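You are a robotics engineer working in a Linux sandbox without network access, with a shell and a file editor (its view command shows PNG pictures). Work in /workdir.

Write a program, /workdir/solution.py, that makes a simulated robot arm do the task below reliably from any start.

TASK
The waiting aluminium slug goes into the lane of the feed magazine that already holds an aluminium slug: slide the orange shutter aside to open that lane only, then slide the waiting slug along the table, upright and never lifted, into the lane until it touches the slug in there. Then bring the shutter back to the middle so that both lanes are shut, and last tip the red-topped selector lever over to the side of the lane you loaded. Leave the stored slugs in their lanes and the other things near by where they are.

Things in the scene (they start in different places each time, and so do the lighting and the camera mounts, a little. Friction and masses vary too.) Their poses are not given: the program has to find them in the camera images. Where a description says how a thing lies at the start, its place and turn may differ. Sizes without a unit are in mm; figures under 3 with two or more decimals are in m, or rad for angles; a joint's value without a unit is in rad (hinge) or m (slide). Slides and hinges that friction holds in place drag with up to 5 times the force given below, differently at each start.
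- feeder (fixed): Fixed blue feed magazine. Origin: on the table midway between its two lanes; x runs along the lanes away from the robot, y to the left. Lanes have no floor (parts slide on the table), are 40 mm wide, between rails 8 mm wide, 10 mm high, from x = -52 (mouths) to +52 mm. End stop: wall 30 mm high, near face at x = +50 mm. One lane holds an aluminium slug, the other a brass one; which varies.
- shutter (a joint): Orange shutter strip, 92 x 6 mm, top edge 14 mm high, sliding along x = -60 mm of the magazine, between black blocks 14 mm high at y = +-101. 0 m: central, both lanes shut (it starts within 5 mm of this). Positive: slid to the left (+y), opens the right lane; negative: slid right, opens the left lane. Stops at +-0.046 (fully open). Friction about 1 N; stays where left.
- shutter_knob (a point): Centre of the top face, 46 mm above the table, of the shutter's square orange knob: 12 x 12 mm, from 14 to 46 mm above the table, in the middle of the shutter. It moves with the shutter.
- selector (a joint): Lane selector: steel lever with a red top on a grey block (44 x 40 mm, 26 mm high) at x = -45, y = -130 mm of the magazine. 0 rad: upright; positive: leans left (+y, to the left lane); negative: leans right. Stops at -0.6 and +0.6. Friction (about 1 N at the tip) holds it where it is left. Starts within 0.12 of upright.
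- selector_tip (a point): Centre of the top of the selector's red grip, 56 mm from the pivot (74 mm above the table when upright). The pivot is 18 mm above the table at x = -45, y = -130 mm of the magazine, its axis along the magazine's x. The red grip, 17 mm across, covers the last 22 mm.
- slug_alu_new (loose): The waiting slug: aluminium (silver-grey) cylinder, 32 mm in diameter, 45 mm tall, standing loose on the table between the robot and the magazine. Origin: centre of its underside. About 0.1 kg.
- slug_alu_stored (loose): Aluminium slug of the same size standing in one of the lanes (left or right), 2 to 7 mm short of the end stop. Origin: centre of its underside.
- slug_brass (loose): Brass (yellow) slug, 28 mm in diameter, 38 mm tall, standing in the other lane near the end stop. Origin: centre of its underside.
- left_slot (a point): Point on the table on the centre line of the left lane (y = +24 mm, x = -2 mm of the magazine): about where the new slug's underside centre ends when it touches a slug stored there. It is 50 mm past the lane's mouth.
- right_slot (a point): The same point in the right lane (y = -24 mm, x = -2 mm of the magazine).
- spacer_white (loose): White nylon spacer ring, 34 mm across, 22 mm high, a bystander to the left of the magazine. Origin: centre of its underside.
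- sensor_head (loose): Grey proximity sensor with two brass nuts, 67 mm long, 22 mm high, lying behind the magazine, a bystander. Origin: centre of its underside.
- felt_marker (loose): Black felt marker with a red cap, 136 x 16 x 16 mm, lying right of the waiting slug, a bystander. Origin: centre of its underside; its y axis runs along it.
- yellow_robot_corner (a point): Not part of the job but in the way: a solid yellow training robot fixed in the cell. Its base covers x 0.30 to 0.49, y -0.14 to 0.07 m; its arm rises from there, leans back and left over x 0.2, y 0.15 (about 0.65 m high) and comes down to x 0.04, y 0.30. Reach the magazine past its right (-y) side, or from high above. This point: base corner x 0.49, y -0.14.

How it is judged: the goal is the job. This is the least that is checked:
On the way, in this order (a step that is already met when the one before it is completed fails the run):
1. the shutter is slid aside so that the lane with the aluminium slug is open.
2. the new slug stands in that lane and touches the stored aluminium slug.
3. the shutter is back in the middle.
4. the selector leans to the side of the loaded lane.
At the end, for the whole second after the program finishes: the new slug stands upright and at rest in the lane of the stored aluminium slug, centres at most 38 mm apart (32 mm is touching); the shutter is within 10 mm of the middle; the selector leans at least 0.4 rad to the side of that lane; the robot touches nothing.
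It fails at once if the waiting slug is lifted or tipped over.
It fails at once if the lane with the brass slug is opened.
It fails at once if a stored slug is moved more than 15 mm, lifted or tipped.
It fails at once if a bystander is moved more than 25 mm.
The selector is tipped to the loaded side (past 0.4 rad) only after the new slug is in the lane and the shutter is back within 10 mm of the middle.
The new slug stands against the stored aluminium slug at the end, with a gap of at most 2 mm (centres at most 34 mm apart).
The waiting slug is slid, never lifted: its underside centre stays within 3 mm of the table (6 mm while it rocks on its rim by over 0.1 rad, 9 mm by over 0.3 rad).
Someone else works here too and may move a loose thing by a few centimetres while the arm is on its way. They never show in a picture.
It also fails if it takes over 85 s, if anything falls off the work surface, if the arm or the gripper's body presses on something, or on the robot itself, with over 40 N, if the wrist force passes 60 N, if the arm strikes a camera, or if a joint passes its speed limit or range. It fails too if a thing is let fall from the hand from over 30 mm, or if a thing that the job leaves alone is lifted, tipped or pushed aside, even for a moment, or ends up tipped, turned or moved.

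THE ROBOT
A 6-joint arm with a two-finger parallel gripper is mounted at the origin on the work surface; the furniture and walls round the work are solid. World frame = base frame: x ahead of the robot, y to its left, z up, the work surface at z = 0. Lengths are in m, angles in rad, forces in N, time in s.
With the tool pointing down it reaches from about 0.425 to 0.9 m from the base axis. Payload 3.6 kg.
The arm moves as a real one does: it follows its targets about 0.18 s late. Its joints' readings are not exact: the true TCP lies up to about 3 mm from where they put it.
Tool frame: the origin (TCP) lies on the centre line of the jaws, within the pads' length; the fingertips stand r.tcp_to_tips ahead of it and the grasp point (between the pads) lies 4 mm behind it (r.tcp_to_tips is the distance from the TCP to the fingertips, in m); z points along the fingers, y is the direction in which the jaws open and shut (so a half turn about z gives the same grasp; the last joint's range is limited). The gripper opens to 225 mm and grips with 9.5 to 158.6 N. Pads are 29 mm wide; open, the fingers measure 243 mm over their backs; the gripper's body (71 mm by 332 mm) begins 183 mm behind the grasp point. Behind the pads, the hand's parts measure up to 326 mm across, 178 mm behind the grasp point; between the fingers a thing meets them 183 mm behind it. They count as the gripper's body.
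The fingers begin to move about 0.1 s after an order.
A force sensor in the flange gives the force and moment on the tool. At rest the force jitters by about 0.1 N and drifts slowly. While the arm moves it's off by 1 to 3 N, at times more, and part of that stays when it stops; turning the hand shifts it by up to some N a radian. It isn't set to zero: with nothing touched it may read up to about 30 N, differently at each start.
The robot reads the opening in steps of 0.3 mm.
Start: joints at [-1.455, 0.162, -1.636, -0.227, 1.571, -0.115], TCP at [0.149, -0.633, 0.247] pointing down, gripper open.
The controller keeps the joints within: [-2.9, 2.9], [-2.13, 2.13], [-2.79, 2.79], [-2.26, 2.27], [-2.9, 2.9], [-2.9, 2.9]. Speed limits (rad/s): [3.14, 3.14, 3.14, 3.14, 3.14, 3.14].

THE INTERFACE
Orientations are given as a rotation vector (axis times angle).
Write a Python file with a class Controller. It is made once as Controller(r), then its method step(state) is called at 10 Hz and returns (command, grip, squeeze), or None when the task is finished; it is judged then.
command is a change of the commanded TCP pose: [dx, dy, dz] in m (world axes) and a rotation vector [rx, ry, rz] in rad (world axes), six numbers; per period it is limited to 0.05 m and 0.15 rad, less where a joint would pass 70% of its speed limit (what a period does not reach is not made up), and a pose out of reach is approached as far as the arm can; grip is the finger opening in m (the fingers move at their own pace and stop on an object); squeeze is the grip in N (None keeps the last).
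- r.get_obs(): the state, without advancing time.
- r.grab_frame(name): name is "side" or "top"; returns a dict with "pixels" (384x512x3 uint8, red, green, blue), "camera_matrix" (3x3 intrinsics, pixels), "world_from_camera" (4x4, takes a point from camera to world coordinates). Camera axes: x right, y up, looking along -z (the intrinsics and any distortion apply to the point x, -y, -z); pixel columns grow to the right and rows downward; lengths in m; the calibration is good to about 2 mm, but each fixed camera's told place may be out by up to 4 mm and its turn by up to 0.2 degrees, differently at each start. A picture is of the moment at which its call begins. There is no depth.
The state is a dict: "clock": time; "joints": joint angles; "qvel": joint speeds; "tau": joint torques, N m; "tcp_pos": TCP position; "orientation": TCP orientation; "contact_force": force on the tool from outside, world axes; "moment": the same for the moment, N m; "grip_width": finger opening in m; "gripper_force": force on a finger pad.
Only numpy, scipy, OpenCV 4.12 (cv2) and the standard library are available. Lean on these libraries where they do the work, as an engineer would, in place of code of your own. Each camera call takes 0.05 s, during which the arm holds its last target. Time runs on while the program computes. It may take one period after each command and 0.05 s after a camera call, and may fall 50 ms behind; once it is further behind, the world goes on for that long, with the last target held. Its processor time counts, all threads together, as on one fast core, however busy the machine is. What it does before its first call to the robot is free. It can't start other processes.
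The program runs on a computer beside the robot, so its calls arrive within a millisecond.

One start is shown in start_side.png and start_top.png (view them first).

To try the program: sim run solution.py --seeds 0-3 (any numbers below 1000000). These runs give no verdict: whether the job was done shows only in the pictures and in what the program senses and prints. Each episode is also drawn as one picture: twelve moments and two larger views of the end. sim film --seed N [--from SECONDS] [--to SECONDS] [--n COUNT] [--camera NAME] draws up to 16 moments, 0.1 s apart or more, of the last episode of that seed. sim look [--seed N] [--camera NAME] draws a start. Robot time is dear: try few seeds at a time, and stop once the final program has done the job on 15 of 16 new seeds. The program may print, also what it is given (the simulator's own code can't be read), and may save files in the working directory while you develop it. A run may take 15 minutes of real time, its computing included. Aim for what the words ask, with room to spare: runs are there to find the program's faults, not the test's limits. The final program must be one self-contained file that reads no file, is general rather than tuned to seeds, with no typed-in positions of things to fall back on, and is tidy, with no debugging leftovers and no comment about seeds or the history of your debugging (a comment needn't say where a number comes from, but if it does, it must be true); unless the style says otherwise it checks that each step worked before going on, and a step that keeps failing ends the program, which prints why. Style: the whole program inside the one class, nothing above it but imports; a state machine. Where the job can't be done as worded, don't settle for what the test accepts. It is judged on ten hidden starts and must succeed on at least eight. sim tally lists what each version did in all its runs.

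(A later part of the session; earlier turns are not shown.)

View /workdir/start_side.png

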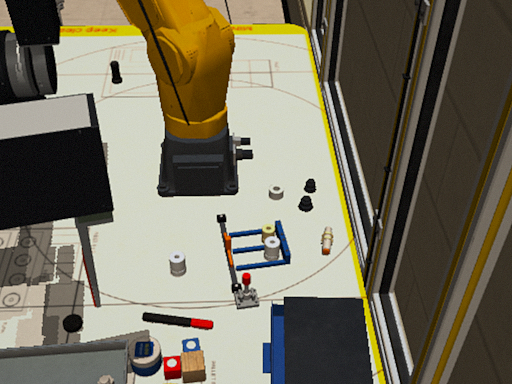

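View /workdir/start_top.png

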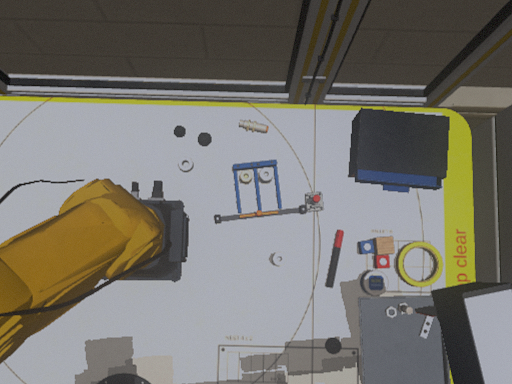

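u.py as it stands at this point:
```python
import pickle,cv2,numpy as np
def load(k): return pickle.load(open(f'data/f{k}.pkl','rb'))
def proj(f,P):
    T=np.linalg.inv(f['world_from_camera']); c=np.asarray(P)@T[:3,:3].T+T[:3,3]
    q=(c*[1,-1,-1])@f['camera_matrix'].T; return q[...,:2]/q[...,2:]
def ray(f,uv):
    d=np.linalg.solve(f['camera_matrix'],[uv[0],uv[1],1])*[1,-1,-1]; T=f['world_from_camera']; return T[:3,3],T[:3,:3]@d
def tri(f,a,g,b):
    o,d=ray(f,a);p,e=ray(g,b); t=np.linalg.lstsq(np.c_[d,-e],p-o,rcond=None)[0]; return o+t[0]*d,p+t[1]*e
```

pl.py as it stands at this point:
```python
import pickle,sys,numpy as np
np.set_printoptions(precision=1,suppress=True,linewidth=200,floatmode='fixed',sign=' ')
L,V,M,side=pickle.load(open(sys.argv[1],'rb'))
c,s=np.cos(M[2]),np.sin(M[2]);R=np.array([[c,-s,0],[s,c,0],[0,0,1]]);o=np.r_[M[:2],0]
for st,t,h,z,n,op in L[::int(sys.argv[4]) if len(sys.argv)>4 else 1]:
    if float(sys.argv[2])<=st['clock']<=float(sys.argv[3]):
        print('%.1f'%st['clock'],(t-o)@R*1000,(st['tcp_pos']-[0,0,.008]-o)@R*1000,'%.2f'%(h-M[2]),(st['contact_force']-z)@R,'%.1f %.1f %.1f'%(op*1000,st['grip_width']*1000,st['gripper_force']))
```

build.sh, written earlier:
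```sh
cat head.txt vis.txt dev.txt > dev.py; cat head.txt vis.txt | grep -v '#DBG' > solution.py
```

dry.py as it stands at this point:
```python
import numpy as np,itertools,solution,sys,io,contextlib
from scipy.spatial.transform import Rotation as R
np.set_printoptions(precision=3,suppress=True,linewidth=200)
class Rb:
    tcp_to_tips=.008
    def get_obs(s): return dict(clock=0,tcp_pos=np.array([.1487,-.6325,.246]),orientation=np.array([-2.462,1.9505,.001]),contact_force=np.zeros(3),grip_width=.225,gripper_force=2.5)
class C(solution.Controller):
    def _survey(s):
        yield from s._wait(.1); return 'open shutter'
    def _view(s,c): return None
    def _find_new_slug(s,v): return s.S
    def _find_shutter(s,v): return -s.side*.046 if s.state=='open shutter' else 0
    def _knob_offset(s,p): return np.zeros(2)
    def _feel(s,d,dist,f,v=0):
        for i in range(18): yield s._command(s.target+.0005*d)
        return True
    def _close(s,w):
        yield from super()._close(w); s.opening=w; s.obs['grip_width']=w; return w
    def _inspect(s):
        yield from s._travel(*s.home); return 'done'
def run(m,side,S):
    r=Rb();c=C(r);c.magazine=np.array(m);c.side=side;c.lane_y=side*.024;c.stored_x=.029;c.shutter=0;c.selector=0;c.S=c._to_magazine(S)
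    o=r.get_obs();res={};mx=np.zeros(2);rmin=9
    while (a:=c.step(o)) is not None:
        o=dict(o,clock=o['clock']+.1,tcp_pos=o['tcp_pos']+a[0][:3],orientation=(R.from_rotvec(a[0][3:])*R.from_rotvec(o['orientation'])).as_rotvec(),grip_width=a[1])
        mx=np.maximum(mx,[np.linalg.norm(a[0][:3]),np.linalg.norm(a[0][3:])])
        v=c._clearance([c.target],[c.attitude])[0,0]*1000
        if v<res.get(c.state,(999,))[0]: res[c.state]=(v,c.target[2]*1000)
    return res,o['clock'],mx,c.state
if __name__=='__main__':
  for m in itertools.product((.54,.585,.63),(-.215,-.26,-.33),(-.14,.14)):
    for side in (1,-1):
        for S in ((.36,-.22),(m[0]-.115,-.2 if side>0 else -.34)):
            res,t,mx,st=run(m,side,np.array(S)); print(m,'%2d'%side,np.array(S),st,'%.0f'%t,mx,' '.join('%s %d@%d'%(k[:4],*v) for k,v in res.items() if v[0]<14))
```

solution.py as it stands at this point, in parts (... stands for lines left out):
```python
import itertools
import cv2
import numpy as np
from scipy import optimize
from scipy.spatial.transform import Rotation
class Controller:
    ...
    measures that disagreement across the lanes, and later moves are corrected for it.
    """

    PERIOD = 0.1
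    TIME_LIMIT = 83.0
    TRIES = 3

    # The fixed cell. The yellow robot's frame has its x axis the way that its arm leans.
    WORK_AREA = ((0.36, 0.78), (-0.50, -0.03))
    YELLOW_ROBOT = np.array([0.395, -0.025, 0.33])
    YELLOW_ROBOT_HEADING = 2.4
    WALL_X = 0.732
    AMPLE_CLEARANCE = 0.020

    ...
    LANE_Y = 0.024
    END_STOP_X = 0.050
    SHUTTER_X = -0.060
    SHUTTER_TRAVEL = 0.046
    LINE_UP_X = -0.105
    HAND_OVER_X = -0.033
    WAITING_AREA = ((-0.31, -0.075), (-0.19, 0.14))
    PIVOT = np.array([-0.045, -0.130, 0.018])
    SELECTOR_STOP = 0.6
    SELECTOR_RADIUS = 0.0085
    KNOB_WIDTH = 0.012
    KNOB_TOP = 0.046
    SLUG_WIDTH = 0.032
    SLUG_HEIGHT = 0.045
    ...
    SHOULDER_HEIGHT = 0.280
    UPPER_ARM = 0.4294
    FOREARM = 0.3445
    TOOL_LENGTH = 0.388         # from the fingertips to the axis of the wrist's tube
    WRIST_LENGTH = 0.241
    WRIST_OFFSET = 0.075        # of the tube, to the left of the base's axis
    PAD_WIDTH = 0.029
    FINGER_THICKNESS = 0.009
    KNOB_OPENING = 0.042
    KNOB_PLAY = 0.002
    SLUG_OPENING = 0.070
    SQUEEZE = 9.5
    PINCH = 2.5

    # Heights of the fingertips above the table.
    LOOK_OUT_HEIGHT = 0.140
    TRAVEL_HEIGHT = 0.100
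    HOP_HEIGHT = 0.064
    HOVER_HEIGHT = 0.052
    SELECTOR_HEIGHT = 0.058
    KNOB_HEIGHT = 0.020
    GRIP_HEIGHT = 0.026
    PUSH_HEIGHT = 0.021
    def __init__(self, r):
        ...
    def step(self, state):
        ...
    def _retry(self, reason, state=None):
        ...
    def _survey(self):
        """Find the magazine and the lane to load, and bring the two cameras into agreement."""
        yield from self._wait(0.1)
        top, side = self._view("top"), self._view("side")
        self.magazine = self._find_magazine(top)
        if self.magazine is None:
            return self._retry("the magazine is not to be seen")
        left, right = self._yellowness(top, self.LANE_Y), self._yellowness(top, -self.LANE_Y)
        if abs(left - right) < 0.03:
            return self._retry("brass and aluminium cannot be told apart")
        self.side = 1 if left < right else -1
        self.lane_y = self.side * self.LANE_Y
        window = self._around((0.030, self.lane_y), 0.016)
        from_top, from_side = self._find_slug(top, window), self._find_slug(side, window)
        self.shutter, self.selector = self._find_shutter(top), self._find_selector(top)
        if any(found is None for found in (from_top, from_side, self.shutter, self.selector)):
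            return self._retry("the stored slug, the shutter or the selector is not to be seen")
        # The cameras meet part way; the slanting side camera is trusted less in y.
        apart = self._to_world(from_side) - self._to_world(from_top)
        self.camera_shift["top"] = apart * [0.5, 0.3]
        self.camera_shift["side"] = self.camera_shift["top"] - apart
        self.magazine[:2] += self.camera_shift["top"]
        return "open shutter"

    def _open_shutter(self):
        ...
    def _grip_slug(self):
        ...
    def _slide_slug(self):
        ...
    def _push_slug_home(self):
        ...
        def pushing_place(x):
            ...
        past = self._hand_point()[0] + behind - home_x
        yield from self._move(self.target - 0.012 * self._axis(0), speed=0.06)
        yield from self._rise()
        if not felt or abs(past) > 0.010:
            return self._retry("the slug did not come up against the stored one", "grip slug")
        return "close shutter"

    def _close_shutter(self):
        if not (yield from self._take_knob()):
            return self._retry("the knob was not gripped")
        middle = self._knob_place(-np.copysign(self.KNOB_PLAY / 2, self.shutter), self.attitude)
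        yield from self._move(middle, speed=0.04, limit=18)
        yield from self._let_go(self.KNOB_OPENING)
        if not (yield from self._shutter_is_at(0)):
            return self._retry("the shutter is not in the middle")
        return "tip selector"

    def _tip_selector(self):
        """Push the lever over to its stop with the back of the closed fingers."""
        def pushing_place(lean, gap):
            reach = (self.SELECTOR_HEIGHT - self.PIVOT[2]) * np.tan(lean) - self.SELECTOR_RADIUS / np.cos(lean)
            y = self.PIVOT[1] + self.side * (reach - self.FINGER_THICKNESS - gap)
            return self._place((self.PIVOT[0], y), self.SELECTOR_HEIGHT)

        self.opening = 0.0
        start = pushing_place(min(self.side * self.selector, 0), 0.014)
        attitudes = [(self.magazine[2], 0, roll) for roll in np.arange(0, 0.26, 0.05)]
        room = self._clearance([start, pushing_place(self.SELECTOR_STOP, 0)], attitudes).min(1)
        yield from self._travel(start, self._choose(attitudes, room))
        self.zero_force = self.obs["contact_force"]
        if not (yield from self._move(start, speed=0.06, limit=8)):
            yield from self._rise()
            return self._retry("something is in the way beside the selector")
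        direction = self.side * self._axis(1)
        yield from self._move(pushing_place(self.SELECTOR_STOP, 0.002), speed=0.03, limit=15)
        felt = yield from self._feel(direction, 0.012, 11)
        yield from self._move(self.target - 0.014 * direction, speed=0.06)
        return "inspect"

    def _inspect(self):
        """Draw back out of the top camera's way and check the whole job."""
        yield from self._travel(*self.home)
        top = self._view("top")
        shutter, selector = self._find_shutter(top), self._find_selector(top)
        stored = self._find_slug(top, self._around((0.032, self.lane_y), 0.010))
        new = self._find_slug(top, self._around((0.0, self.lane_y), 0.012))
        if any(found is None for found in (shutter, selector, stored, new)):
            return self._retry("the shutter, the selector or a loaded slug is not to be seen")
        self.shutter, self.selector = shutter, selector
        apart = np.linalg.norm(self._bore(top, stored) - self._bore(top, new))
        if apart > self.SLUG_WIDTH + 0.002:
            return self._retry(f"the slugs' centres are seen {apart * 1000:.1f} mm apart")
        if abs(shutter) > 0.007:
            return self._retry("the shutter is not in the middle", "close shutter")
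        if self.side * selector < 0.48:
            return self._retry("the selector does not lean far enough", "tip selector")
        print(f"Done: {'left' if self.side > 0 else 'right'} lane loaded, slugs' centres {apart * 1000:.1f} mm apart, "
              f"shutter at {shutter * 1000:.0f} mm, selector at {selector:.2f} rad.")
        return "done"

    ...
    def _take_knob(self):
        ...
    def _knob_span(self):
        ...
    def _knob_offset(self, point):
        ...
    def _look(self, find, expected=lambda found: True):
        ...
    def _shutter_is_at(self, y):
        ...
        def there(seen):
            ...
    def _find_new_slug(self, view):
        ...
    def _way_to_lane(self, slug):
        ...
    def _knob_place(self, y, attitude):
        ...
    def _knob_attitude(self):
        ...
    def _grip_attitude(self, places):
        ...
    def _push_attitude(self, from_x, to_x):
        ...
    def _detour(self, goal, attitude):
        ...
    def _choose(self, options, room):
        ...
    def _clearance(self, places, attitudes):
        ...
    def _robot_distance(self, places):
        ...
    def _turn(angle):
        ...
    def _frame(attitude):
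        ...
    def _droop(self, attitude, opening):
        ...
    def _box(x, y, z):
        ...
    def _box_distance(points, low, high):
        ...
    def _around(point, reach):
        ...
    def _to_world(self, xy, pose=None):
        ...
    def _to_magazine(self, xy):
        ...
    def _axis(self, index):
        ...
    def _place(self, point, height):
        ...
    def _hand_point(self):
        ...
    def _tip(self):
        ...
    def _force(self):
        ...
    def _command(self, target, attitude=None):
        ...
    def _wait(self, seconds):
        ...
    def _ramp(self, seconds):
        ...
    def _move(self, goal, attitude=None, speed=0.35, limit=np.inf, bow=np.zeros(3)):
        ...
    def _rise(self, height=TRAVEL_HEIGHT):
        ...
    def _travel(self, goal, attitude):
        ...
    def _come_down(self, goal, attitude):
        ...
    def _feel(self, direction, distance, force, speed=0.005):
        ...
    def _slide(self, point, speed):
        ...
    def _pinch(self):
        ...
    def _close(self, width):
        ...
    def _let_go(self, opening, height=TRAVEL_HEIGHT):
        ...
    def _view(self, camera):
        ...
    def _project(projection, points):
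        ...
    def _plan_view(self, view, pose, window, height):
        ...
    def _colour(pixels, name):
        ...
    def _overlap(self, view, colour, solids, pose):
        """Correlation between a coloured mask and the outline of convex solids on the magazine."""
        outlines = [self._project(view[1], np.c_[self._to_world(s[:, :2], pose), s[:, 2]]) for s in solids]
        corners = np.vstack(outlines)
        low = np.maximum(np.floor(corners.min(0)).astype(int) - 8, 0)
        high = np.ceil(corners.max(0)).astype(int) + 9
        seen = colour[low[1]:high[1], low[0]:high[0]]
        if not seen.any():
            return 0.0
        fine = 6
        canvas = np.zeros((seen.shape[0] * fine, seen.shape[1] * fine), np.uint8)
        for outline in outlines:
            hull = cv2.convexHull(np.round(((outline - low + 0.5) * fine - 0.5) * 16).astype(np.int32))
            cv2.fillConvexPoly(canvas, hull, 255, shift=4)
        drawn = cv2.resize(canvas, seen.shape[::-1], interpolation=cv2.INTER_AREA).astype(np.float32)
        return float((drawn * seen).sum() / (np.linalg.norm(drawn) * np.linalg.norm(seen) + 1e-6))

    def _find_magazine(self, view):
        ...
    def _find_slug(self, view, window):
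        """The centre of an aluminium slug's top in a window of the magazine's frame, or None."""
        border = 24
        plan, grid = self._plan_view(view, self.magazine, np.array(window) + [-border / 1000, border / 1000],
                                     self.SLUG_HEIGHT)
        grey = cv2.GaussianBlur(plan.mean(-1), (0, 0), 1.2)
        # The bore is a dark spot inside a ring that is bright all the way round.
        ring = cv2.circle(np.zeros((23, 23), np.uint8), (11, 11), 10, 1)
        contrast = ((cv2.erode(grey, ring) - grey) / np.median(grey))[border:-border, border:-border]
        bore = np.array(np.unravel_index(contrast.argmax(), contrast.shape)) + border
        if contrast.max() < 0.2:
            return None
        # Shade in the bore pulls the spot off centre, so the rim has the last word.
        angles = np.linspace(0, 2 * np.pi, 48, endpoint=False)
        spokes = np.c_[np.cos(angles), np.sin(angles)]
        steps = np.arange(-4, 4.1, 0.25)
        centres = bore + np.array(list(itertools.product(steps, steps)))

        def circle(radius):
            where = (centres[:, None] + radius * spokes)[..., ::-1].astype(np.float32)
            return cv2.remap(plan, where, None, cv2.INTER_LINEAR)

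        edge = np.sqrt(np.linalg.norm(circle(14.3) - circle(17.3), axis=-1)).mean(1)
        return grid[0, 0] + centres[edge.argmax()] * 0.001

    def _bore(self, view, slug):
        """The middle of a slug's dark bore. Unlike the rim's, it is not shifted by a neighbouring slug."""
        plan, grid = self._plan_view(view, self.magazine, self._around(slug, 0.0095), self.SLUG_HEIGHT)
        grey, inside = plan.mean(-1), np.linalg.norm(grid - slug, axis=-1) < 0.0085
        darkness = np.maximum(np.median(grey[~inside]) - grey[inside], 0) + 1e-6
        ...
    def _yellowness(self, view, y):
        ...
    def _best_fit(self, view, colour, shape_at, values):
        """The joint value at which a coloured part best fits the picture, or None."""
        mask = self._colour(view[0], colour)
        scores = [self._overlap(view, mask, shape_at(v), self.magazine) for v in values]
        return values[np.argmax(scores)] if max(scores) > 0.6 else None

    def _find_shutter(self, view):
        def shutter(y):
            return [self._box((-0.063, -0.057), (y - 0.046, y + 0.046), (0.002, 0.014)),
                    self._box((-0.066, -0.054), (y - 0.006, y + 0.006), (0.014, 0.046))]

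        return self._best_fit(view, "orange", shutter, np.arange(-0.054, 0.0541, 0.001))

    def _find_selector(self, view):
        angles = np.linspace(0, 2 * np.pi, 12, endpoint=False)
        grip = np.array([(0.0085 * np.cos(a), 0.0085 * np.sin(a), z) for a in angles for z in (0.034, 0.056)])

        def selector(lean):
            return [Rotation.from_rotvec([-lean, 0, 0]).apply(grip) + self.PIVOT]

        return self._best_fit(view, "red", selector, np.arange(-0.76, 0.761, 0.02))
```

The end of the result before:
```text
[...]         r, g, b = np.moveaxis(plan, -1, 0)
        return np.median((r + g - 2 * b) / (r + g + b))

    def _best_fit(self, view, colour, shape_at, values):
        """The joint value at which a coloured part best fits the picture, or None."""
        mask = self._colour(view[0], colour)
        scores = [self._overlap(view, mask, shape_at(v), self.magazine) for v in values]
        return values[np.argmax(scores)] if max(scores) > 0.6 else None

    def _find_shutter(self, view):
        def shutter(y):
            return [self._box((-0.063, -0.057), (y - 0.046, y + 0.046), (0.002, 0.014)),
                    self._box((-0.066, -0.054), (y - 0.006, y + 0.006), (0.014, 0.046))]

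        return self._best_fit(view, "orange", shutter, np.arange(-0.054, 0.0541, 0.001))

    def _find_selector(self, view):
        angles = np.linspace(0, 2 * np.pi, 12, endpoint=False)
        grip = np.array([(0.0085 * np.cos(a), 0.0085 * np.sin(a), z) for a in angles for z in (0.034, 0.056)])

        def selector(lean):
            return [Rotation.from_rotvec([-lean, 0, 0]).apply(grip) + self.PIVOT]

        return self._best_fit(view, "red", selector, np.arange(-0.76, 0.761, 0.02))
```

```bash
cd /workdir; cat > fp.py <<'E'
from u import *
import solution,dry
for k in range(14):
    F=load(k);r=dry.Rb();it=iter(range(99));r.grab_frame=lambda n:F[n][next(it)%4]
    c=solution.Controller(r);t,s=c._view('top'),c._view('side');c.magazine=c._find_magazine(t)
    out=[]
    for R in (10,8):
        row=[]
        for v,w in ((s,c.WAITING_AREA),(s,((-.12,.1),(.085,.22))),(s,((.015,.045),(-.04,.04))),(t,((.015,.045),(-.04,.04)))):
            p,g=c._plan_view(v,c.magazine,np.array(w)+[-.024,.024],.045);grey=cv2.GaussianBlur(p.mean(-1),(0,0),1.2)
            C=((cv2.erode(grey,cv2.circle(np.zeros((23,23),np.uint8),(11,11),R,1))-grey)/np.median(grey))[24:-24,24:-24]
            row.append(C.max())
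            if w is c.WAITING_AREA:
                i,j=np.unravel_index(C.argmax(),C.shape);cv2.circle(C,(j,i),20,0,-1) if C.flags.c_contiguous else C.__setitem__((slice(max(i-20,0),i+20),slice(max(j-20,0),j+20)),0);row.append(C.max())
            elif len(row)==3: pos=g[24:-24,24:-24][np.unravel_index(C.argmax(),C.shape)]
        out.append('R%d slug %.2f other %.2f spacer %.2f stored %.2f %.2f'%(R,*row))
    print(k,*out,(pos*1000).round(),sep=' | ')
E
python3 fp.py
```

```text
0 | R10 slug 0.51 other 0.09 spacer 0.28 stored 0.76 0.56 | R8 slug 0.43 other 0.06 spacer 0.13 stored 0.64 0.48 | [-10. 103.]
1 | R10 slug 0.70 other 0.10 spacer 0.41 stored 0.71 0.44 | R8 slug 0.60 other 0.06 spacer 0.14 stored 0.63 0.32 | [ 17. 118.]
2 | R10 slug 0.75 other 0.19 spacer 0.41 stored 0.76 0.68 | R8 slug 0.63 other 0.15 spacer 0.25 stored 0.64 0.58 | [ 36. 127.]
3 | R10 slug 0.80 other 0.19 spacer 0.51 stored 0.82 0.50 | R8 slug 0.72 other 0.16 spacer 0.23 stored 0.71 0.40 | [ 22. 139.]
4 | R10 slug 0.65 other 0.18 spacer 0.06 stored 0.65 0.35 | R8 slug 0.57 other 0.20 spacer 0.05 stored 0.55 0.31 | [ 38. 105.]
5 | R10 slug 0.71 other 0.19 spacer 0.40 stored 0.75 0.43 | R8 slug 0.62 other 0.16 spacer 0.20 stored 0.65 0.33 | [ 33. 131.]
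6 | R10 slug 0.60 other 0.09 spacer 0.40 stored 0.96 0.45 | R8 slug 0.53 other 0.06 spacer 0.08 stored 0.85 0.38 | [ 28. 146.]
7 | R10 slug 0.76 other 0.11 spacer 0.10 stored 0.70 0.38 | R8 slug 0.65 other 0.13 spacer 0.07 stored 0.62 0.29 | [-83. 144.]
8 | R10 slug 0.61 other 0.14 spacer 0.42 stored 0.71 0.59 | R8 slug 0.54 other 0.09 spacer 0.14 stored 0.64 0.49 | [ 64. 185.]
9 | R10 slug 0.57 other 0.20 spacer 0.31 stored 0.56 0.44 | R8 slug 0.50 other 0.20 spacer 0.07 stored 0.47 0.31 | [ 28. 128.]
10 | R10 slug 0.38 other 0.14 spacer 0.24 stored 0.43 0.48 | R8 slug 0.30 other 0.11 spacer 0.08 stored 0.32 0.35 | [ 21. 153.]
11 | R10 slug 0.47 other 0.21 spacer 0.25 stored 0.80 0.80 | R8 slug 0.38 other 0.20 spacer 0.12 stored 0.62 0.64 | [ 39. 129.]
12 | R10 slug 0.72 other 0.12 spacer 0.10 stored 0.96 0.43 | R8 slug 0.63 other 0.09 spacer 0.10 stored 0.87 0.37 | [ 85. 203.]
13 | R10 slug 0.68 other 0.09 spacer 0.37 stored 0.69 0.50 | R8 slug 0.57 other 0.12 spacer 0.11 stored 0.60 0.35 | [ -2. 138.]
```

```bash
cd /workdir; cat > fp.py <<'E'
from u import *
import solution,dry,itertools,glob
def feat(c,v,w,skip=None):
    p,g=c._plan_view(v,c.magazine,np.array(w)+[-.024,.024],.045);grey=cv2.GaussianBlur(p.mean(-1),(0,0),1.2)
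    E=cv2.erode(grey,cv2.circle(np.zeros((23,23),np.uint8),(11,11),9,1));C=(E-grey)/np.median(grey)
    if skip is not None: C[np.linalg.norm(g-skip,axis=-1)<.025]=0
    b=np.array(np.unravel_index(C[24:-24,24:-24].argmax(),C[24:-24,24:-24].shape))+24
    a=np.linspace(0,2*np.pi,48,endpoint=False);sp=np.c_[np.cos(a),np.sin(a)];st=np.arange(-4,4.1,.5);ce=b+np.array(list(itertools.product(st,st)))
    ci=lambda r:cv2.remap(p,(ce[:,None]+r*sp)[...,::-1].astype('float32'),None,1)
    e=np.sqrt(np.linalg.norm(ci(14.3)-ci(17.3),axis=-1)).mean(1);i=e.argmax();ring=ci(11)[i].mean(-1)
    return g[tuple(b)],'%.2f rim %.1f br %.2f sd %.2f'%(C[tuple(b)],e[i],E[tuple(b)]/np.median(grey),ring.std()/ring.mean())
def show(n,c,s):
    p,a=feat(c,s,c.WAITING_AREA);q,b=feat(c,s,c.WAITING_AREA,p);_,d=feat(c,s,((-.12,.1),(.085,.22)));print(n,a,'| other',b,(q*1000).round(),'| spacer',d)
for k in range(14):
    F=load(k);r=dry.Rb();it=iter(range(99));r.grab_frame=lambda n:F[n][next(it)%4]
    c=solution.Controller(r);t,s=c._view('top'),c._view('side');c.magazine=c._find_magazine(t);show(k,c,s)
for f in glob.glob('log_*'):
    L,V,M,side=pickle.load(open(f,'rb'));c.magazine=M;show(f,c,V[3][2]);print('    top new',feat(c,V[-1][2],c._around((0,side*.024),.012))[1])
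E
python3 fp.py
```

```text
0 0.48 rim 7.5 br 1.11 sd 0.01 | other 0.08 rim 5.7 br 0.22 sd 0.12 [-126.  117.] | spacer 0.18 rim 6.3 br 0.76 sd 0.03
1 0.66 rim 7.4 br 1.09 sd 0.01 | other 0.09 rim 5.4 br 0.21 sd 0.13 [-117.  138.] | spacer 0.28 rim 6.2 br 0.71 sd 0.25
2 0.71 rim 9.4 br 1.15 sd 0.01 | other 0.17 rim 4.2 br 0.68 sd 0.13 [ -84. -167.] | spacer 0.27 rim 6.8 br 0.70 sd 0.06
3 0.78 rim 7.6 br 1.12 sd 0.02 | other 0.18 rim 3.1 br 0.63 sd 0.17 [ -91. -186.] | spacer 0.38 rim 6.2 br 0.73 sd 0.11
4 0.62 rim 6.5 br 1.03 sd 0.01 | other 0.20 rim 2.8 br 0.72 sd 0.11 [-268. -184.] | spacer 0.06 rim 5.3 br 0.23 sd 0.39
5 0.69 rim 7.4 br 1.02 sd 0.02 | other 0.18 rim 2.6 br 0.71 sd 0.11 [-126. -176.] | spacer 0.23 rim 8.1 br 0.59 sd 0.26
6 0.58 rim 6.6 br 1.03 sd 0.01 | other 0.09 rim 5.6 br 0.19 sd 0.10 [-146.  107.] | spacer 0.25 rim 6.5 br 0.67 sd 0.08
7 0.72 rim 8.1 br 1.03 sd 0.01 | other 0.12 rim 4.4 br 0.82 sd 0.11 [-271. -187.] | spacer 0.09 rim 6.0 br 0.24 sd 0.14
8 0.59 rim 7.2 br 1.03 sd 0.01 | other 0.12 rim 2.6 br 0.71 sd 0.11 [-283. -114.] | spacer 0.29 rim 6.4 br 0.71 sd 0.04
9 0.54 rim 6.7 br 1.02 sd 0.01 | other 0.21 rim 3.5 br 0.73 sd 0.10 [ -85. -182.] | spacer 0.19 rim 6.3 br 0.69 sd 0.04
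10 0.35 rim 7.0 br 1.10 sd 0.01 | other 0.13 rim 2.9 br 0.76 sd 0.09 [ -76. -187.] | spacer 0.15 rim 7.6 br 0.84 sd 0.04
11 0.44 rim 7.2 br 1.08 sd 0.01 | other 0.21 rim 2.6 br 0.69 sd 0.12 [-279. -183.] | spacer 0.16 rim 5.8 br 0.79 sd 0.03
12 0.69 rim 7.9 br 1.06 sd 0.01 | other 0.11 rim 6.3 br 0.20 sd 0.11 [-154.   76.] | spacer 0.10 rim 6.2 br 0.33 sd 0.27
13 0.65 rim 7.5 br 1.09 sd 0.01 | other 0.10 rim 4.5 br 0.79 sd 0.11 [-294. -183.] | spacer 0.24 rim 6.7 br 0.68 sd 0.05
log_6083.pkl 0.44 rim 7.3 br 1.09 sd 0.01 | other 0.18 rim 2.5 br 0.70 sd 0.13 [-100. -162.] | spacer 0.14 rim 5.5 br 0.78 sd 0.27
    top new 0.79 rim 10.3 br 1.64 sd 0.01
log_6276.pkl 0.71 rim 8.9 br 1.08 sd 0.01 | other 0.19 rim 3.0 br 0.77 sd 0.10 [-127. -176.] | spacer 0.36 rim 7.1 br 1.19 sd 0.21
    top new 0.45 rim 9.1 br 1.14 sd 0.01
log_5922.pkl 0.62 rim 6.5 br 1.03 sd 0.01 | other 0.16 rim 2.7 br 0.68 sd 0.11 [-272. -181.] | spacer 0.06 rim 5.2 br 0.23 sd 0.38
    top new 0.42 rim 8.0 br 1.09 sd 0.01
log_6151.pkl 0.67 rim 8.0 br 1.04 sd 0.01 | other 0.13 rim 6.0 br 0.21 sd 0.15 [-150.   79.] | spacer 0.13 rim 6.4 br 0.40 sd 0.26
    top new 0.35 rim 9.2 br 1.07 sd 0.01
log_5425.pkl 0.87 rim 10.5 br 1.27 sd 0.01 | other 0.14 rim 4.5 br 1.01 sd 0.10 [-281. -184.] | spacer 0.19 rim 6.5 br 0.39 sd 0.16
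    top new 0.33 rim 7.9 br 1.09 sd 0.01
log_6146.pkl 0.67 rim 9.0 br 1.11 sd 0.01 | other 0.15 rim 2.8 br 0.68 sd 0.14 [-101. -175.] | spacer 0.28 rim 7.4 br 0.85 sd 0.21
    top new 0.78 rim 9.9 br 1.51 sd 0.01
```

```bash
cd /workdir; python3 - <<'E'
def edit(fn,pairs):
    h=open(fn).read()
    for a,b in pairs:
        assert h.count(a)==1,a
        h=h.replace(a,b)
    open(fn,'w').write(h)
edit('vis.txt',[('''        # The bore is a dark spot inside a ring that is bright all the way round.
        ring = cv2.circle(np.zeros((23, 23), np.uint8), (11, 11), 10, 1)
        contrast = ((cv2.erode(grey, ring) - grey) / np.median(grey))[border:-border, border:-border]
''','''        grey /= np.median(grey)
        # The bore is a dark spot inside a ring that is as bright as the table all the way round.
        ring = cv2.erode(grey, cv2.circle(np.zeros((19, 19), np.uint8), (9, 9), 9, 1))
        contrast = np.where(ring > 0.88, ring - grey, 0)[border:-border, border:-border]
'''),("contrast.max() < 0.2","contrast.max() < 0.15"),
('''        edge = np.sqrt(np.linalg.norm(circle(14.3) - circle(17.3), axis=-1)).mean(1)
        return grid[0, 0] + centres[edge.argmax()] * 0.001
''','''        best = np.sqrt(np.linalg.norm(circle(14.3) - circle(17.3), axis=-1)).mean(1).argmax()
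        top_face = circle(11)[best].mean(-1)
        evenly_lit = top_face.std() < 0.06 * top_face.mean()
        return grid[0, 0] + centres[best] * 0.001 if evenly_lit else None
''')])
edit('head.txt',[('''pushing_place(self.SELECTOR_STOP, 0.002), speed=0.03, limit=15)
        felt = yield from self._feel(direction, 0.012, 11)
''','''pushing_place(self.SELECTOR_STOP, 0.003), speed=0.03, limit=15)
        yield from self._feel(direction, 0.014, 11)
'''),("        print('sel',felt,(self._tip()-pushing_place(self.SELECTOR_STOP, 0))@direction) #DBG\n",""),
('''        """Push the lever over to its stop with the back of the closed fingers."""''','''        """Push the lever over to its stop with the back of the closed fingers; the inspection checks it."""'''),
('''    def _close_shutter(self):
''','''    def _close_shutter(self):
        """Bring the shutter back to the middle."""
'''),
("# The fixed cell. The yellow robot's frame has its x axis the way that its arm leans.","# The fixed cell. The yellow robot's frame is at its shoulder, with x the way that its arm leans."),
("# Heights of the fingertips above the table.","# Heights of the fingertips above the table; hover and knob heights are for their lowest corner.")])
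E
sh build.sh; cat > reg.py <<'E'
from u import *
import solution,dry,glob
for k in range(14):
    F=load(k);r=dry.Rb();it=iter(range(99));r.grab_frame=lambda n:F[n][next(it)%4]
    c=solution.Controller(r)
    while c.state=='survey': c.step(r.get_obs())
    s=c._view('side');print(k,c.state,c.side,(c._find_new_slug(s)*1000).round(),round(c._find_shutter(s)-c.shutter,3),c._find_slug(s,((-.12,.1),(.085,.22))),end='; ')
for f in glob.glob('log_*'):
    L,V,M,side=pickle.load(open(f,'rb'));c.magazine=M;print([c._find_slug(V[-1][2],c._around((x,side*.024),.011)) is not None for x in (0,.032)],end='')
E
python3 reg.py; echo; sim run solution.py --seeds 100-107
```

```text
0 open shutter -1 [-161.  -93.] 0.001 None; 1 open shutter -1 [-177.   40.] -0.001 None; 2 open shutter -1 [-204.  -13.] 0.002 None; 3 open shutter -1 [-146.  -16.] 0.001 None; 4 open shutter -1 [-127.   45.] 0.0 None; 5 open shutter 1 [-227.   59.] 0.003 None; 6 open shutter 1 [-187.   30.] 0.004 None; 7 open shutter -1 [-140.  -72.] 0.001 None; 8 open shutter 1 [-176.   42.] 0.002 None; 9 open shutter 1 [-160.   54.] 0.004 None; 10 open shutter -1 [-202.  -48.] 0.001 None; 
seed 100: ran (64.37 s, 0.22 s of it while the program computed)
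  peaks (forces smoothed over 0.04 s; joint_speed as a share of its limit): {'wrist_N': 13.97, 'joint_speed': 0.4}
  printed:
    Done: left lane loaded, slugs' centres 32.1 mm apart, shutter at 0 mm, selector at 0.66 rad.
seed 101: ran (62.3 s, 0.2 s of it while the program computed)
  peaks (forces smoothed over 0.04 s; joint_speed as a share of its limit): {'wrist_N': 15.11, 'joint_speed': 0.37}
  printed:
    Done: right lane loaded, slugs' centres 32.0 mm apart, shutter at -1 mm, selector at -0.60 rad.
seed 102: ran (64.26 s, 0.21 s of it while the program computed)
  peaks (forces smoothed over 0.04 s; joint_speed as a share of its limit): {'wrist_N': 14.14, 'joint_speed': 0.37}; upsets: ['slug_alu_new was moved 26 mm at 1.8 s']
  printed:
    Done: right lane loaded, slugs' centres 32.2 mm apart, shutter at 0 mm, selector at -0.50 rad.
seed 103: ran (66.11 s, 0.21 s of it while the program computed)
  peaks (forces smoothed over 0.04 s; joint_speed as a share of its limit): {'wrist_N': 15.34, 'joint_speed': 0.39}; upsets: ['slug_alu_new was moved 18 mm at 1.5 s']
  printed:
    Done: left lane loaded, slugs' centres 32.7 mm apart, shutter at -1 mm, selector at 0.58 rad.
seed 104: ran (63.94 s, 0.19 s of it while the program computed)
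  peaks (forces smoothed over 0.04 s; joint_speed as a share of its limit): {'wrist_N': 19.62, 'joint_speed': 0.38}
  printed:
    Done: left lane loaded, slugs' centres 31.9 mm apart, shutter at -1 mm, selector at 0.60 rad.
seed 105: ran (61.49 s, 0.14 s of it while the program computed)
  peaks (forces smoothed over 0.04 s; joint_speed as a share of its limit): {'wrist_N': 15.59, 'joint_speed': 0.36}; upsets: ['slug_alu_new was moved 29 mm at 1.7 s']
  printed:
    Done: right lane loaded, slugs' centres 31.9 mm apart, shutter at -1 mm, selector at -0.64 rad.
seed 106: ran (64.31 s, 0.21 s of it while the program computed)
  peaks (forces smoothed over 0.04 s; joint_speed as a share of its limit): {'wrist_N': 15.26, 'joint_speed': 0.4}
  printed:
    Done: right lane loaded, slugs' centres 31.9 mm apart, shutter at -1 mm, selector at -0.60 rad.
seed 107: ran (62.51 s, 0.21 s of it while the program computed)
  peaks (forces smoothed over 0.04 s; joint_speed as a share of its limit): {'wrist_N': 16.85, 'joint_speed': 0.38}
  printed:
    Done: right lane loaded, slugs' centres 32.1 mm apart, shutter at 0 mm, selector at -0.60 rad.
seed 100 drawn, picture: /workdir/pics/film_46_100.png
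seed 101 drawn, picture: /workdir/pics/film_46_101.png
seed 102 drawn, picture: /workdir/pics/film_46_102.png
seed 103 drawn, picture: /workdir/pics/film_46_103.png
seed 104 drawn, picture: /workdir/pics/film_46_104.png
seed 105 drawn, picture: /workdir/pics/film_46_105.png
seed 106 drawn, picture: /workdir/pics/film_46_106.png
seed 107 drawn, picture: /workdir/pics/film_46_107.png
8 run
Traceback (most recent call last):
  File "/workdir/reg.py", line 7, in <module>
    s=c._view('side');print(k,c.state,c.side,(c._find_new_slug(s)*1000).round(),round(c._find_shutter(s)-c.shutter,3),c._find_slug(s,((-.12,.1),(.085,.22))),end='; ')
                                                                                      ~~~~~~~~~~~~~~~~~~^~~~~~~~~~
TypeError: unsupported operand type(s) for -: 'NoneType' and 'float'
```

```bash
cd /workdir; cat > sh.py <<'E'
from u import *
import solution,dry
ims=[]
for k in range(14):
    F=load(k);r=dry.Rb();it=iter(range(99));r.grab_frame=lambda n:F[n][next(it)%4]
    c=solution.Controller(r)
    while c.state=='survey': c.step(r.get_obs())
    c._best_fit=lambda v,col,sh,vals:max((round(c._overlap(v,c._colour(v[0],col),sh(x),c.magazine),2),round(x,3)) for x in vals)
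    s,t=c._view('side'),c._view('top');print(k,np.array([c._find_shutter(s),c._find_shutter(t),c._find_selector(t)]).ravel())
    if k in (10,11,12):
        x,y=c._project(s[1],np.r_[c._to_world((-.06,0)),.02]).astype(int);p=s[0][y-35:y+35,x-20:x+20];ims+=[p[...,::-1],np.dstack([c._colour(p,'orange')*255]*3)]
cv2.imwrite('V.png',cv2.resize(np.hstack(ims).astype('uint8'),None,fx=7,fy=7,interpolation=0))
E
python3 sh.py; sim run dev.py --seeds 102 | tail -8
```

View /workdir/V.png

View /workdir/pics/film_46_102.png

```text
0 [0.94  0.008 0.91  0.006 0.91  0.   ]
1 [0.74  0.001 0.94  0.002 0.93  0.04 ]
2 [ 0.76  -0.002  0.92  -0.004  0.89  -0.06 ]
3 [ 0.96   0.005  0.88   0.002  0.9   -0.04 ]
4 [ 0.83  -0.001  0.88  -0.002  0.9    0.02 ]
5 [ 0.67   0.001  0.84  -0.004  0.9    0.06 ]
6 [0.92  0.004 0.81  0.    0.83  0.02 ]
7 [ 0.87   0.001  0.92   0.     0.92  -0.02 ]
8 [ 0.92  -0.001  0.85  -0.005  0.92  -0.02 ]
9 [ 0.86   0.004  0.75  -0.001  0.93   0.02 ]
10 [ 0.85   0.002  0.94   0.002  0.88  -0.08 ]
11 [ 0.58  -0.002  0.92  -0.003  0.92   0.   ]
12 [ 0.85   0.     0.91  -0.002  0.89   0.08 ]
13 [ 0.85  -0.001  0.93  -0.004  0.86  -0.08 ]
    shutter 4.85722573273506e-17
    53.3 tip selector
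    60.0 inspect
    Done: right lane loaded, slugs' centres 32.2 mm apart, shutter at 0 mm, selector at -0.50 rad.
    62.8 done
    log_5225.pkl [ 0.5225884  -0.26382585 -0.06125302]
seed 102 drawn, picture: /workdir/pics/film_47_102.png
1 run
```

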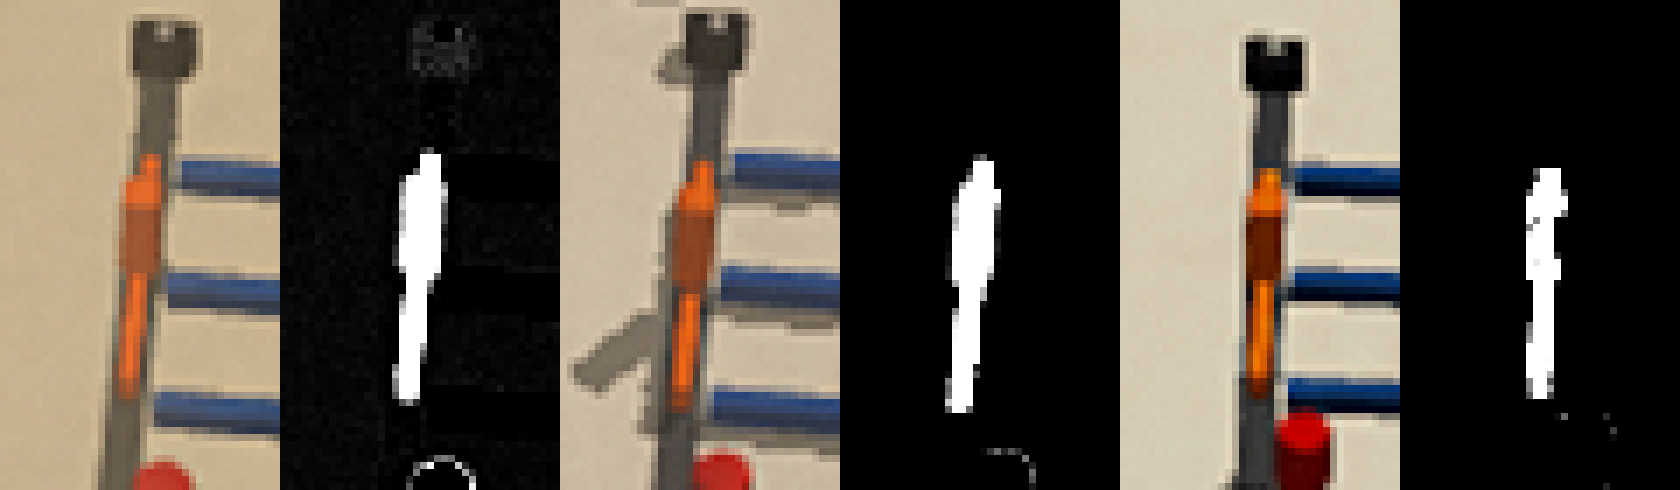

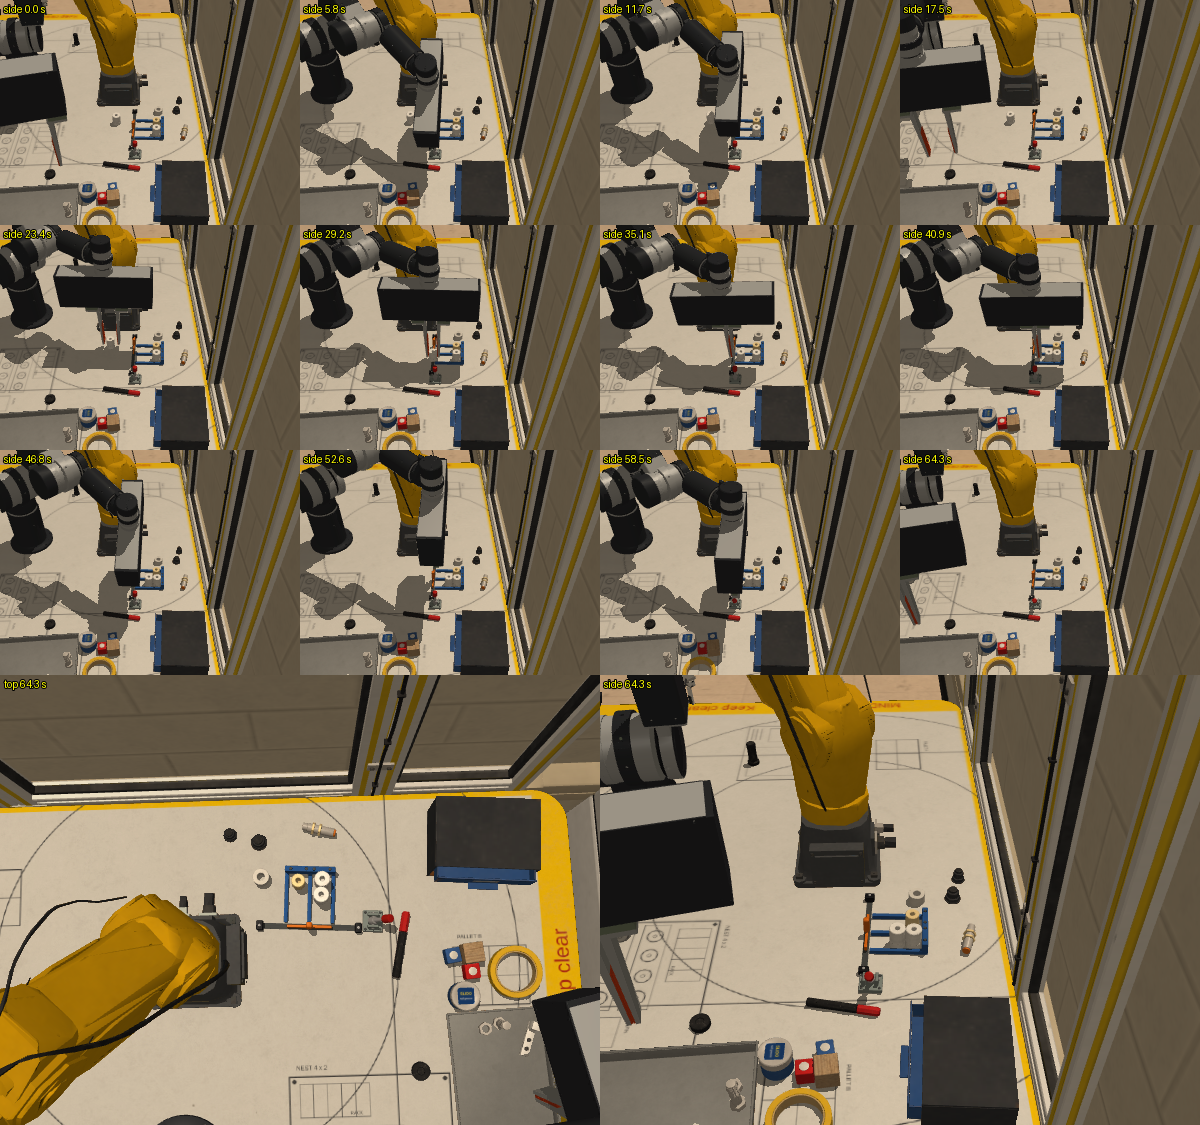

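```bash
cd /workdir; python3 pl.py log_5225.pkl 58.4 59.6 2; python3 - <<'E'
def edit(fn,pairs):
    h=open(fn).read()
    for a,b in pairs:
        assert h.count(a)==1,a
        h=h.replace(a,b)
    open(fn,'w').write(h)
edit('vis.txt',[('''        return float((drawn * seen).sum() / (np.linalg.norm(drawn) * np.linalg.norm(seen) + 1e-6))
''','''        # Things of the same colour further than two pixels away are left out of it.
        seen = seen * (cv2.dilate(drawn, np.ones((5, 5), np.uint8)) > 0)
        return float((drawn * seen).sum() / (np.linalg.norm(drawn) * np.linalg.norm(seen) + 1e-6))
'''),("astype(int) - 8, 0)","astype(int) - 3, 0)"),("astype(int) + 9","astype(int) + 4"),
('''        scores = [self._overlap(view, mask, shape_at(v), self.magazine) for v in values]
''','''        # The parts are thin, so the magazine's pose is given a little slack along the lanes.
        poses = [self.magazine + slack * self._axis(0) for slack in (-0.0025, 0, 0.0025)]
        scores = [max(self._overlap(view, mask, solids, pose) for pose in poses) for solids in map(shape_at, values)]
'''),("def _find_selector(self, view):","def _find_selector(self, view, most):"),("np.arange(-0.76, 0.761, 0.02)","np.arange(-most, most + 0.01, 0.02)")])
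edit('head.txt',[("self.shutter, self.selector = self._find_shutter(top), self._find_selector(top)","self.shutter, self.selector = self._find_shutter(top), self._find_selector(top, 0.3)"),("        shutter, selector = self._find_shutter(top), self._find_selector(top)","        shutter, selector = self._find_shutter(top), self._find_selector(top, 0.66)")])
E
sh build.sh; cat > sh.py <<'E'
from u import *
import solution,dry,glob,time
np.set_printoptions(precision=3,suppress=True,linewidth=200)
def bf(c):
    c._best_fit=lambda v,col,sh,vals:max((c._overlap(v,m,sh(x),c.magazine+k*c._axis(0)),x) for m in [c._colour(v[0],col)] for x in vals for k in (-.0025,0,.0025))
for k in range(14):
    F=load(k);r=dry.Rb();it=iter(range(99));r.grab_frame=lambda n:F[n][next(it)%4]
    c=solution.Controller(r);t0=time.process_time()
    while c.state=='survey': c.step(r.get_obs())
    t0=time.process_time()-t0;bf(c);s,t=c._view('side'),c._view('top');print(k,c.state,c.side,c.magazine-np.r_[c.camera_shift['top'],0],np.array([c._find_shutter(s),c._find_shutter(t),c._find_selector(t,.3)]).ravel(),c._find_new_slug(s),c._find_slug(s,((-.12,.1),(.085,.22))),'%.2f'%t0)
for f in glob.glob('log_*'):
    L,V,M,side=pickle.load(open(f,'rb'));c.magazine=M;print(f,side,np.array([c._find_shutter(V[2][2]),c._find_shutter(V[-2][2]),c._find_shutter(V[-1][2]),c._find_selector(V[-1][2],.66)]).ravel())
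E
python3 sh.py; sed 's/(.54,.585,.63),(-.215,-.26,-.33)/(.515,.64),(-.235,-.26,-.33)/' dry.py > dry2.py; python3 dry2.py | awk '/@|fail|0.04/'
```

```text
58.5 [ -45.0 -140.7   58.0] [ -45.0 -139.5   58.4] 0.00 [ 0.2  3.1 -0.7] 0.0 0.6 1.2
58.7 [ -45.0 -141.7   58.0] [ -45.0 -140.0   58.2] 0.00 [ 0.9  8.7  1.2] 0.0 0.6 4.0
58.9 [ -45.0 -140.7   58.0] [ -45.0 -140.2   58.0] 0.00 [-0.3 12.8  4.0] 0.0 0.6 6.5
59.1 [ -45.0 -140.1   58.0] [ -45.0 -140.2   57.9] 0.00 [-0.0 13.0  4.1] 0.0 0.6 6.5
59.3 [ -45.0 -133.7   58.0] [ -44.9 -140.2   58.0] 0.00 [-0.1 13.1  4.0] 0.0 0.6 6.5
59.5 [ -45.0 -127.4   58.0] [ -44.8 -139.7   57.8] 0.00 [-2.6  4.5  6.5] 0.0 0.6 3.7
0 open shutter -1 [ 0.619 -0.237  0.13 ] [0.95  0.007 0.91  0.005 0.927 0.   ] [-0.161 -0.093] None 0.15
1 open shutter -1 [ 0.57  -0.286 -0.138] [0.939 0.002 0.94  0.002 0.933 0.04 ] [-0.177  0.04 ] None 0.15
2 open shutter -1 [ 0.615 -0.299 -0.117] [ 0.972 -0.003  0.916 -0.004  0.891 -0.08 ] [-0.204 -0.013] None 0.15
3 open shutter -1 [ 0.579 -0.277  0.027] [ 0.964  0.003  0.899  0.002  0.896 -0.04 ] [-0.146 -0.016] None 0.14
4 open shutter -1 [ 0.591 -0.313 -0.121] [ 0.933 -0.002  0.883 -0.003  0.898  0.02 ] [-0.127  0.045] None 0.14
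5 open shutter 1 [ 0.627 -0.294 -0.064] [ 0.876 -0.002  0.843 -0.005  0.903  0.06 ] [-0.227  0.059] None 0.14
6 open shutter 1 [ 0.621 -0.243 -0.039] [ 0.919  0.003  0.809 -0.001  0.828  0.02 ] [-0.187  0.029] None 0.14
7 open shutter -1 [ 0.545 -0.283 -0.073] [ 0.869  0.001  0.916  0.     0.924 -0.02 ] [-0.14  -0.072] None 0.14
8 open shutter 1 [ 0.557 -0.324  0.07 ] [ 0.926 -0.003  0.848 -0.005  0.915 -0.02 ] [-0.176  0.042] None 0.14
9 open shutter 1 [ 0.564 -0.279  0.081] [ 0.931  0.001  0.749 -0.001  0.927  0.02 ] [-0.16   0.054] None 0.14
10 open shutter -1 [ 0.585 -0.278 -0.104] [ 0.965  0.003  0.941  0.001  0.883 -0.1  ] [-0.202 -0.048] None 0.14
11 open shutter 1 [ 0.604 -0.315 -0.129] [ 0.863 -0.003  0.921 -0.003  0.919  0.   ] [-0.248 -0.007] None 0.14
12 open shutter -1 [ 0.617 -0.223 -0.09 ] [ 0.895 -0.001  0.908 -0.003  0.893  0.06 ] [-0.165 -0.139] None 0.15
13 open shutter -1 [ 0.567 -0.287 -0.071] [ 0.927 -0.001  0.926 -0.004  0.857 -0.08 ] [-0.209  0.027] None 0.14
log_6083.pkl 1 [ 0.947 -0.045  0.971  0.     0.939 -0.001  0.887  0.6  ]
log_6276.pkl 1 [ 0.902 -0.045  0.912  0.     0.859 -0.001  0.912  0.6  ]
log_5225.pkl -1 [ 0.937  0.047  0.928  0.     0.893  0.     0.846 -0.56 ]
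log_5922.pkl -1 [ 0.856  0.043  0.924  0.     0.891 -0.001  0.872 -0.54 ]
log_6151.pkl -1 [ 0.912  0.048  0.911  0.     0.92  -0.001  0.866 -0.58 ]
log_5425.pkl -1 [ 0.949  0.047  0.916 -0.001  0.915 -0.001  0.879 -0.6  ]
log_6146.pkl -1 [ 0.913  0.042  0.957  0.002  0.929  0.001  0.894 -0.56 ]
(0.515, -0.235, 0.14) -1 [ 0.36 -0.22] done 57 [0.035 0.117] open 9@32 clos 11@100
(0.515, -0.235, 0.14) -1 [ 0.4  -0.34] done 57 [0.035 0.117] open 9@32 clos 11@100
(0.64, -0.235, 0.14)  1 [ 0.36 -0.22] done 61 [0.034 0.11 ] push 13@97
(0.64, -0.235, 0.14)  1 [ 0.525 -0.2  ] done 59 [0.034 0.11 ] push 13@97
```

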